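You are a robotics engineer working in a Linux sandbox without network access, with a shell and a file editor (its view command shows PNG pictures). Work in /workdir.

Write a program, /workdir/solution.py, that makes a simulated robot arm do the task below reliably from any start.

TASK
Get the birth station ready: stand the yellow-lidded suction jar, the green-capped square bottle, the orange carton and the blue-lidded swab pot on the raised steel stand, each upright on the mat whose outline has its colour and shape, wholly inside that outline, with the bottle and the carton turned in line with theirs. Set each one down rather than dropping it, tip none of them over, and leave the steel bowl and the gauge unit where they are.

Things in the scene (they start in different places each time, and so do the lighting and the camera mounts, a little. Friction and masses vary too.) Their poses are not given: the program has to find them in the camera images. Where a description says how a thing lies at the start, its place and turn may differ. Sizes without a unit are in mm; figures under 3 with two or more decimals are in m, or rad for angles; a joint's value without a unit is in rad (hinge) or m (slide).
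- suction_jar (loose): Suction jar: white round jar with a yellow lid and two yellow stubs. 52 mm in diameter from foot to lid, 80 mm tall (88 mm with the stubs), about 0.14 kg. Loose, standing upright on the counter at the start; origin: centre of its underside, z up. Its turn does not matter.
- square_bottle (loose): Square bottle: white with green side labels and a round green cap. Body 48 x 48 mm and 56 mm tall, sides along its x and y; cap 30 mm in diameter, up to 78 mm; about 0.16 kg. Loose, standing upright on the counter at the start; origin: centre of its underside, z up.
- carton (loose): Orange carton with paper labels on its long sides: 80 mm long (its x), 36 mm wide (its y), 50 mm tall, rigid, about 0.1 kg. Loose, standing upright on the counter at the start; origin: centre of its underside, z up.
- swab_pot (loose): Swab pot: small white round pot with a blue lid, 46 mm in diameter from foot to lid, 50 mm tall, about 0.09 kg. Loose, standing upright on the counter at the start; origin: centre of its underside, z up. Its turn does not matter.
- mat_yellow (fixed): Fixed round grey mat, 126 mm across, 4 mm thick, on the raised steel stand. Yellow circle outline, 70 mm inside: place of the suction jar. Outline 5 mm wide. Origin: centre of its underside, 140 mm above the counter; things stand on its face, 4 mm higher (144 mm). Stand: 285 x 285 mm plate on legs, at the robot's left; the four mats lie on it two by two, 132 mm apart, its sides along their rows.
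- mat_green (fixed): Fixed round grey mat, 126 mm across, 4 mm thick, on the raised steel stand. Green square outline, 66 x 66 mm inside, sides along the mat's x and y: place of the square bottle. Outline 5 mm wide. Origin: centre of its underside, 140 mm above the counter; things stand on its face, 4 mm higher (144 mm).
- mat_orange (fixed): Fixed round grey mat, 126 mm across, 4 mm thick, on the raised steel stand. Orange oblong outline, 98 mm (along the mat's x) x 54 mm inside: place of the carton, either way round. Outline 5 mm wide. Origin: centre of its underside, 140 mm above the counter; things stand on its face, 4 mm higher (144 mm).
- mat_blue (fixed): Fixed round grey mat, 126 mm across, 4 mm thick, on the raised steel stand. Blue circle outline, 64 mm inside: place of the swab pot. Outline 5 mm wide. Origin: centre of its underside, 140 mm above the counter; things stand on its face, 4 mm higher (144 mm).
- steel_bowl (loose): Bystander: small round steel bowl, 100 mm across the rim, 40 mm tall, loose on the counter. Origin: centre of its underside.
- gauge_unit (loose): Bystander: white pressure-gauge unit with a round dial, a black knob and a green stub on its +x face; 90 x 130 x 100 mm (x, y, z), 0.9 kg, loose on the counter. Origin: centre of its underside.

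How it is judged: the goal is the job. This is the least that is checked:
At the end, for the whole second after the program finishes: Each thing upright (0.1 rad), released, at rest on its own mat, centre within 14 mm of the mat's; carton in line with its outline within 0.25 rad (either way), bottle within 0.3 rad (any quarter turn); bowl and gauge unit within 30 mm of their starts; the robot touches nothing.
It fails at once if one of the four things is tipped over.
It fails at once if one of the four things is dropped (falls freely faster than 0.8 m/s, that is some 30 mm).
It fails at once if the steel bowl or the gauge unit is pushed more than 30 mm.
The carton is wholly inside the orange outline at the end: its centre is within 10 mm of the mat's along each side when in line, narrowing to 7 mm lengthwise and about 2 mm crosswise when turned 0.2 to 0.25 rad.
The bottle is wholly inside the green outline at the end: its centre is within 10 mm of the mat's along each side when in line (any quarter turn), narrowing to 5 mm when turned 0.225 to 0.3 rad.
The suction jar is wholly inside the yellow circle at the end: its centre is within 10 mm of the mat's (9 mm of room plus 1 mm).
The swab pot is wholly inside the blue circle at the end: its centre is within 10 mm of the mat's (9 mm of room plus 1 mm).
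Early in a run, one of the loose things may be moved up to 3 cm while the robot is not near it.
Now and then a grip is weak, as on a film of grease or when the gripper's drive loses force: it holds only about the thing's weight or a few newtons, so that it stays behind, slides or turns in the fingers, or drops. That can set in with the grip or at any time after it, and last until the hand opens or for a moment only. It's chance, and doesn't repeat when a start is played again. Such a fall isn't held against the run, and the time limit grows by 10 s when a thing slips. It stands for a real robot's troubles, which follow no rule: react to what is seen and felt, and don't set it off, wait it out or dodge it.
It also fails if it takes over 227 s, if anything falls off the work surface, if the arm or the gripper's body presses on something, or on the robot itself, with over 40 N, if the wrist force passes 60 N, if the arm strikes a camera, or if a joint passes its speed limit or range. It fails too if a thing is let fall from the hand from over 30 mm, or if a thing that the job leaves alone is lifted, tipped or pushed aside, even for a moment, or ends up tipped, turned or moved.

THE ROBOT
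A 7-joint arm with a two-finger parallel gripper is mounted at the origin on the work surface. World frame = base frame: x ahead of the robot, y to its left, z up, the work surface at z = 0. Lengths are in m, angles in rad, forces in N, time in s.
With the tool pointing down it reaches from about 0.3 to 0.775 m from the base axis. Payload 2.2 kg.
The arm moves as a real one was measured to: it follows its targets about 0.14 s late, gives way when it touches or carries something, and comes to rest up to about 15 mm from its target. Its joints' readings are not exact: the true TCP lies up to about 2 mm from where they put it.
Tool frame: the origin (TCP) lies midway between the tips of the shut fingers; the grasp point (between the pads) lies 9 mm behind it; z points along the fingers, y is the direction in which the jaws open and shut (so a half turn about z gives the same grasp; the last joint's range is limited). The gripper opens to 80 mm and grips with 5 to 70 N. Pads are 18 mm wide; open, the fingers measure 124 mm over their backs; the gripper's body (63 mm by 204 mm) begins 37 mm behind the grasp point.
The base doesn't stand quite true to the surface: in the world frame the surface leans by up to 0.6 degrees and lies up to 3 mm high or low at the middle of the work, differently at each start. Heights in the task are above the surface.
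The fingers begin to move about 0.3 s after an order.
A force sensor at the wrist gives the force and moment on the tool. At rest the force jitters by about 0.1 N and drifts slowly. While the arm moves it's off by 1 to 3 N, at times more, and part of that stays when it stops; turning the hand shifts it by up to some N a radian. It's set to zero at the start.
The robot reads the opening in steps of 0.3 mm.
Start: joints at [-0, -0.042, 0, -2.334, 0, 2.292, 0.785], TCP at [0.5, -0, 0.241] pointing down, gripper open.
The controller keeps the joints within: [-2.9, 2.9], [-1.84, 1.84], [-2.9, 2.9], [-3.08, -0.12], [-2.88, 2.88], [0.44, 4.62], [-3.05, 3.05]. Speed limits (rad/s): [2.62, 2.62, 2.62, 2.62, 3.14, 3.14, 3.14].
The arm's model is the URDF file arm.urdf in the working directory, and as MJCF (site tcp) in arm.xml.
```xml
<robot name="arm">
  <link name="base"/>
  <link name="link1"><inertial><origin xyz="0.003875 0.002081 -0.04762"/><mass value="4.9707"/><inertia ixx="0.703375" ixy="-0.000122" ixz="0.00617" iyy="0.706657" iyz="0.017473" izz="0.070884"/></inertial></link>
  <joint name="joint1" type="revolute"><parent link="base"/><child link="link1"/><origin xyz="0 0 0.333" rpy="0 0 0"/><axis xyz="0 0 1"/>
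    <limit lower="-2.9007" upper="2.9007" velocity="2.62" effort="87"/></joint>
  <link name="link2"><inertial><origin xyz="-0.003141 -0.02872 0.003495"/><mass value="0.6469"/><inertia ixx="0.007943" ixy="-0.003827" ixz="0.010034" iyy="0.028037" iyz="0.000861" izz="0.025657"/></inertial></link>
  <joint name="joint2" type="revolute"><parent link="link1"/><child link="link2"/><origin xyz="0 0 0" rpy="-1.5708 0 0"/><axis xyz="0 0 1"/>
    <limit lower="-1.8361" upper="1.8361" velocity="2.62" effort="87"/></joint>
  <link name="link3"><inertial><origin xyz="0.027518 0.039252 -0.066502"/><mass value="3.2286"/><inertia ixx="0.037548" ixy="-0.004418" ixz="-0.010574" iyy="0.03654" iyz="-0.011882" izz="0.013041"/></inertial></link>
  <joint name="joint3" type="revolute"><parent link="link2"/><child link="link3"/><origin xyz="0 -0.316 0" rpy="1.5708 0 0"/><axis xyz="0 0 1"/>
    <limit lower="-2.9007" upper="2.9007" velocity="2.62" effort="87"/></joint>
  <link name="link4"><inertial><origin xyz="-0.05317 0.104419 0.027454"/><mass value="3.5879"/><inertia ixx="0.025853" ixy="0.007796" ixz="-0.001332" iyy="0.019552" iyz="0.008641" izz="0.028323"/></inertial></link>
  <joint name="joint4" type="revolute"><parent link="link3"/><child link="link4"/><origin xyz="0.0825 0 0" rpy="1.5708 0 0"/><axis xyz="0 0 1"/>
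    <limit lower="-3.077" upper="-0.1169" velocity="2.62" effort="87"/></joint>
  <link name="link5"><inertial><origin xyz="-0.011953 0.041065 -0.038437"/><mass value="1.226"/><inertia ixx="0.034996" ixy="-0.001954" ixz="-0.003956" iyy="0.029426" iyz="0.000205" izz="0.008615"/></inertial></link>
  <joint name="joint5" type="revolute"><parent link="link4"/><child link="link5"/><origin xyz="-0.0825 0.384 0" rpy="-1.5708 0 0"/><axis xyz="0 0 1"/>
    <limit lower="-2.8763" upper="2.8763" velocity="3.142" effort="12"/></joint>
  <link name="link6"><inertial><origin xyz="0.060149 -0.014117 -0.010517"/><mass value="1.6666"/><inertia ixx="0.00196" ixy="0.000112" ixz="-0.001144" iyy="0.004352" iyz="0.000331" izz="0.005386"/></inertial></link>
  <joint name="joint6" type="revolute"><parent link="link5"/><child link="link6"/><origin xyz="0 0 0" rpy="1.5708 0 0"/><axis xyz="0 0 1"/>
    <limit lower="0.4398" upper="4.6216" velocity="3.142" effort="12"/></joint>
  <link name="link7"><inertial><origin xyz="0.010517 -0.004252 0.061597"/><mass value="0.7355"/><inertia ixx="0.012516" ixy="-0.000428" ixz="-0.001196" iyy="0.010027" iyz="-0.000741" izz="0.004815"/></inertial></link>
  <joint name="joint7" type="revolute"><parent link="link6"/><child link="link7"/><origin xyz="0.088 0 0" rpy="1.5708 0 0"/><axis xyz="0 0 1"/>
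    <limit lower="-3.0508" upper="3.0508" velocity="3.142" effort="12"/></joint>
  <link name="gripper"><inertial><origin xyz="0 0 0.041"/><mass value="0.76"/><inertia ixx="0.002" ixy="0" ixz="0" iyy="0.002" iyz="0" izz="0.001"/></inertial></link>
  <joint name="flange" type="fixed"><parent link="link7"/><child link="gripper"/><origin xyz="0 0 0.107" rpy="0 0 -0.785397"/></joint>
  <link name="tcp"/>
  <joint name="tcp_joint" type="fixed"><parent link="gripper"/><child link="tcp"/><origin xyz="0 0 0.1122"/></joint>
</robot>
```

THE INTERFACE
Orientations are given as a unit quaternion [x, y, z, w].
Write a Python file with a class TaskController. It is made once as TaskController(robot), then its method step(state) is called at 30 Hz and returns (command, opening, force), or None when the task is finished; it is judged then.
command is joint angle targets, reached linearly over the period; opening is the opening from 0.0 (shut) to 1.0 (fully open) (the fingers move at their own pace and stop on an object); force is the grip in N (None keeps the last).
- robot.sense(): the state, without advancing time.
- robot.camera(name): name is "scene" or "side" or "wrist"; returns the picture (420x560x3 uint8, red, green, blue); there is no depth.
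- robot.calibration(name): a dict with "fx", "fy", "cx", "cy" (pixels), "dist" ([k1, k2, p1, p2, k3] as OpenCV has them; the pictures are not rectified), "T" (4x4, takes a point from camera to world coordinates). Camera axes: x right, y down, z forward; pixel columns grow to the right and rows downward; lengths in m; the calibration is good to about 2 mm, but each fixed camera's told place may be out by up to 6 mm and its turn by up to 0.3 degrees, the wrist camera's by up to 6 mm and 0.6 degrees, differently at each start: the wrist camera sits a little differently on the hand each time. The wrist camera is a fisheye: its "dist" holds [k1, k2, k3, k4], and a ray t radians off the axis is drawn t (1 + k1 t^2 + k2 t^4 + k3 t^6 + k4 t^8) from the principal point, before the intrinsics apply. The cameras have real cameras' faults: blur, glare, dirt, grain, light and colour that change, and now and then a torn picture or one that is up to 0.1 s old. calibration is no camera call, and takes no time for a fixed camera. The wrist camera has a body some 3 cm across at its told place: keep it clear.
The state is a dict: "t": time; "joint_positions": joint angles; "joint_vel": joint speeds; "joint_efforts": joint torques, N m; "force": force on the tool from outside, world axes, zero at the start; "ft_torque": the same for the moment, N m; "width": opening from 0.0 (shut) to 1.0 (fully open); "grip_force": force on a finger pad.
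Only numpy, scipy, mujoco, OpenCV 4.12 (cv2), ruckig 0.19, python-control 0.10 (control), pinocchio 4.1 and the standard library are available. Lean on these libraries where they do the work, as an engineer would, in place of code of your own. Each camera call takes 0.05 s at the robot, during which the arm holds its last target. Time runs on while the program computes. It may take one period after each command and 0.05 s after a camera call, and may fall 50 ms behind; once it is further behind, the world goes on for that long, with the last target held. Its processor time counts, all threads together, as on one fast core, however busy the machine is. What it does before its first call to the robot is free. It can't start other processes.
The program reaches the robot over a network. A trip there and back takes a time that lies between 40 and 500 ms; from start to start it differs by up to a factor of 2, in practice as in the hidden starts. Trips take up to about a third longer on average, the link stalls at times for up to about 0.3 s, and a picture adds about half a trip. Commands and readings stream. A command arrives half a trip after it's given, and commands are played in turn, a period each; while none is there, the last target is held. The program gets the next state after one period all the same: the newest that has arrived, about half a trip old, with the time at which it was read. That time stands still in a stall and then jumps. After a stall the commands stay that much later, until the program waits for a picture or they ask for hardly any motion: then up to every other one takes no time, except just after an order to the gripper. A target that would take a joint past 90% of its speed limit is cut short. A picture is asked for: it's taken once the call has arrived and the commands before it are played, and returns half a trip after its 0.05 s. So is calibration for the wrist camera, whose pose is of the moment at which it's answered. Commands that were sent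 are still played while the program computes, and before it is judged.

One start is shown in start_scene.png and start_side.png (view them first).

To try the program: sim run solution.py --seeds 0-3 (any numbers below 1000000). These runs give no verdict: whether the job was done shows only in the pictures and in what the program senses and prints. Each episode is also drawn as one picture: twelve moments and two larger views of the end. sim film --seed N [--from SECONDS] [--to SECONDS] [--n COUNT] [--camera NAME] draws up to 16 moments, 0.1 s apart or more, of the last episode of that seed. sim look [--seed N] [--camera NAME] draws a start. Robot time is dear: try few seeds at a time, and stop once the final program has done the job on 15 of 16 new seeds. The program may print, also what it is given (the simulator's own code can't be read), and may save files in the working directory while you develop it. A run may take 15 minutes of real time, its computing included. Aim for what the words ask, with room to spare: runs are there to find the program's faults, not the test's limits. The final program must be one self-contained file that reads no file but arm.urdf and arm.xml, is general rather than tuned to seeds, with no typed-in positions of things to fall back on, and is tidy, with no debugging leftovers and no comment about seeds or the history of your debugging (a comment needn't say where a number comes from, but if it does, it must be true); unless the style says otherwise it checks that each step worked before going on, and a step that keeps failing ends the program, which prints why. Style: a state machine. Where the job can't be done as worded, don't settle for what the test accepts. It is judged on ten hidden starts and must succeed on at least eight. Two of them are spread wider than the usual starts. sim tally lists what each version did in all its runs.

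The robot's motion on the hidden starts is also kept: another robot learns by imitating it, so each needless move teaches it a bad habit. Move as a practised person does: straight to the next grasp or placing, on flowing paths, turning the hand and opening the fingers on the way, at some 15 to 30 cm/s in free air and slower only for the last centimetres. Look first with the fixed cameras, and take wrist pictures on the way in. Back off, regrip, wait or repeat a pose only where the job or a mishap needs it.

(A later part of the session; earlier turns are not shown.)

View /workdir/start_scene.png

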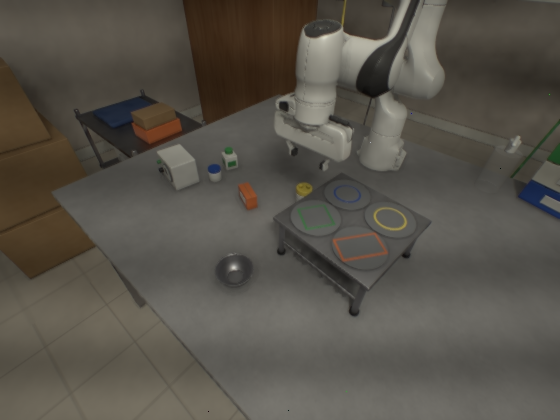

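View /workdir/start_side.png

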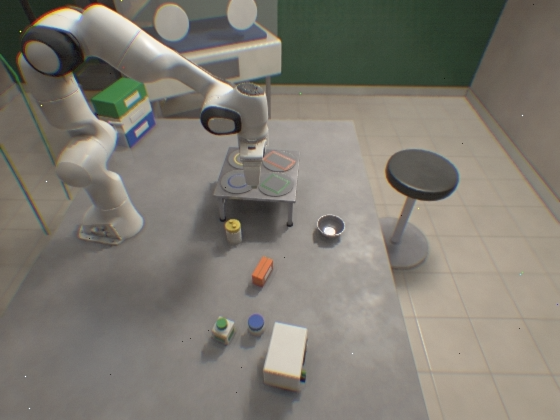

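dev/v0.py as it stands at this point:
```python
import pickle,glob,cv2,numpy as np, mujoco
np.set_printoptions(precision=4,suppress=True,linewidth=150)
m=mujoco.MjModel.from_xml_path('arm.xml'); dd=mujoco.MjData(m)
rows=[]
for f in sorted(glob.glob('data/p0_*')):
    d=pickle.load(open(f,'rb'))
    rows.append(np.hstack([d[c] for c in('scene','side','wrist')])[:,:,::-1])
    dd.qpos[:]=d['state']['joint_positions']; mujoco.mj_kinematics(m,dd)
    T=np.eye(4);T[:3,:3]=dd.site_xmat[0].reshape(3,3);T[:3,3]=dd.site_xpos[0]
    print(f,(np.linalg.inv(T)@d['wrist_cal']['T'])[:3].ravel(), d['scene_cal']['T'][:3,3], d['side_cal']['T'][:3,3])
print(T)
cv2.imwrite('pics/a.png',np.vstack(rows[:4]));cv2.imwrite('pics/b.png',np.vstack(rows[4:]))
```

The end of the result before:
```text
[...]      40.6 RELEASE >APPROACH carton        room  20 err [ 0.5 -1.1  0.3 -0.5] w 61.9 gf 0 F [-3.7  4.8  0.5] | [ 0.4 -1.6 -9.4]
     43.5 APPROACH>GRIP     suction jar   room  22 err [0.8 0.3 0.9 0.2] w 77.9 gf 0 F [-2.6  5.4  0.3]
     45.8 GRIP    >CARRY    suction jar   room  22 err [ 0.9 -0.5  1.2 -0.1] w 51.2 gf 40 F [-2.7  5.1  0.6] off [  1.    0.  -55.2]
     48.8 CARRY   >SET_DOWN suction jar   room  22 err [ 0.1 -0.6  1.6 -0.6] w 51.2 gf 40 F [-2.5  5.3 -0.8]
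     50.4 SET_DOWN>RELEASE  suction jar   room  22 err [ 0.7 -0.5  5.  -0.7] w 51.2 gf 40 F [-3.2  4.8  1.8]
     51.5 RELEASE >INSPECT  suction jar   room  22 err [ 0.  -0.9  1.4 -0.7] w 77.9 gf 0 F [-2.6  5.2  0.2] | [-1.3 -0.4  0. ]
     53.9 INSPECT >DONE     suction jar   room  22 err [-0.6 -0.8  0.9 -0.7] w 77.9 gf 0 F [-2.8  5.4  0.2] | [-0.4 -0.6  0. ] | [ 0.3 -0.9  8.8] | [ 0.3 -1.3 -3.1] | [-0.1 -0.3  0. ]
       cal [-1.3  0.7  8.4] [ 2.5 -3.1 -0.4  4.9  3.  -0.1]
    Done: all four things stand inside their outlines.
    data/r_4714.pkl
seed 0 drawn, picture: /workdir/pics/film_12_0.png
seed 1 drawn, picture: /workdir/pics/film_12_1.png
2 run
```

View /workdir/pics/film_12_0.png

```bash
cd /workdir; cat > dev/v4.py <<'E'
import pickle,sys,numpy as np,cv2
import matplotlib; matplotlib.use('Agg'); import matplotlib.pyplot as plt
d=pickle.load(open(sys.argv[1],'rb')); L=d['log']
t=np.array([l['st']['t'] for l in L]); H=np.array([l['hand'][:4] for l in L]); T=np.array([l['target'][:4] for l in L])
fig,ax=plt.subplots(6,1,figsize=(18,13))
ax[0].plot(t,H[:,:3]);ax[0].plot(t,H[:,3]/10)
tu,u=np.unique(t,return_index=True); ax[1].plot(tu[1:],np.linalg.norm(np.diff(H[u,:3],axis=0),axis=1)/np.diff(tu))
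ax[2].plot(t,[l['st']['force'][2] for l in L]);ax[2].plot(t,[l['st']['ft_torque']*10 for l in L],lw=.5)
ax[3].plot(t,[l['st']['width']*80 for l in L]);ax[3].plot(t,[l['st']['grip_force'] for l in L]);ax[3].plot(t,[l['op']*80 for l in L],':')
ax[4].plot(t,[l['cpu'] for l in L])
ax[5].plot(T[:,1],T[:,2],'k',lw=.5);ax[5].plot(H[:,1],H[:,2],'.',ms=2)
for a in ax[:5]:
    a.grid(True)
    if len(sys.argv)>2: a.set_xlim(float(sys.argv[2]),float(sys.argv[3]))
plt.tight_layout();plt.savefig('pics/a.png')
ims=[]
for p in d['pics']:
    im=p['rgb'][:,:,::-1].copy(); cv2.putText(im,'%s %.1f'%(p['state'],p['sensed']['t']),(5,20),0,.6,(0,255,255)); ims.append(im)
ims=ims[2:]
while len(ims)%3: ims.append(ims[0]*0)
cv2.imwrite('pics/b.png',np.vstack([np.hstack(ims[i:i+3]) for i in range(0,len(ims),3)]))
E
python dev/v4.py data/r_4715.pkl
```

View /workdir/pics/a.png

View /workdir/pics/b.png

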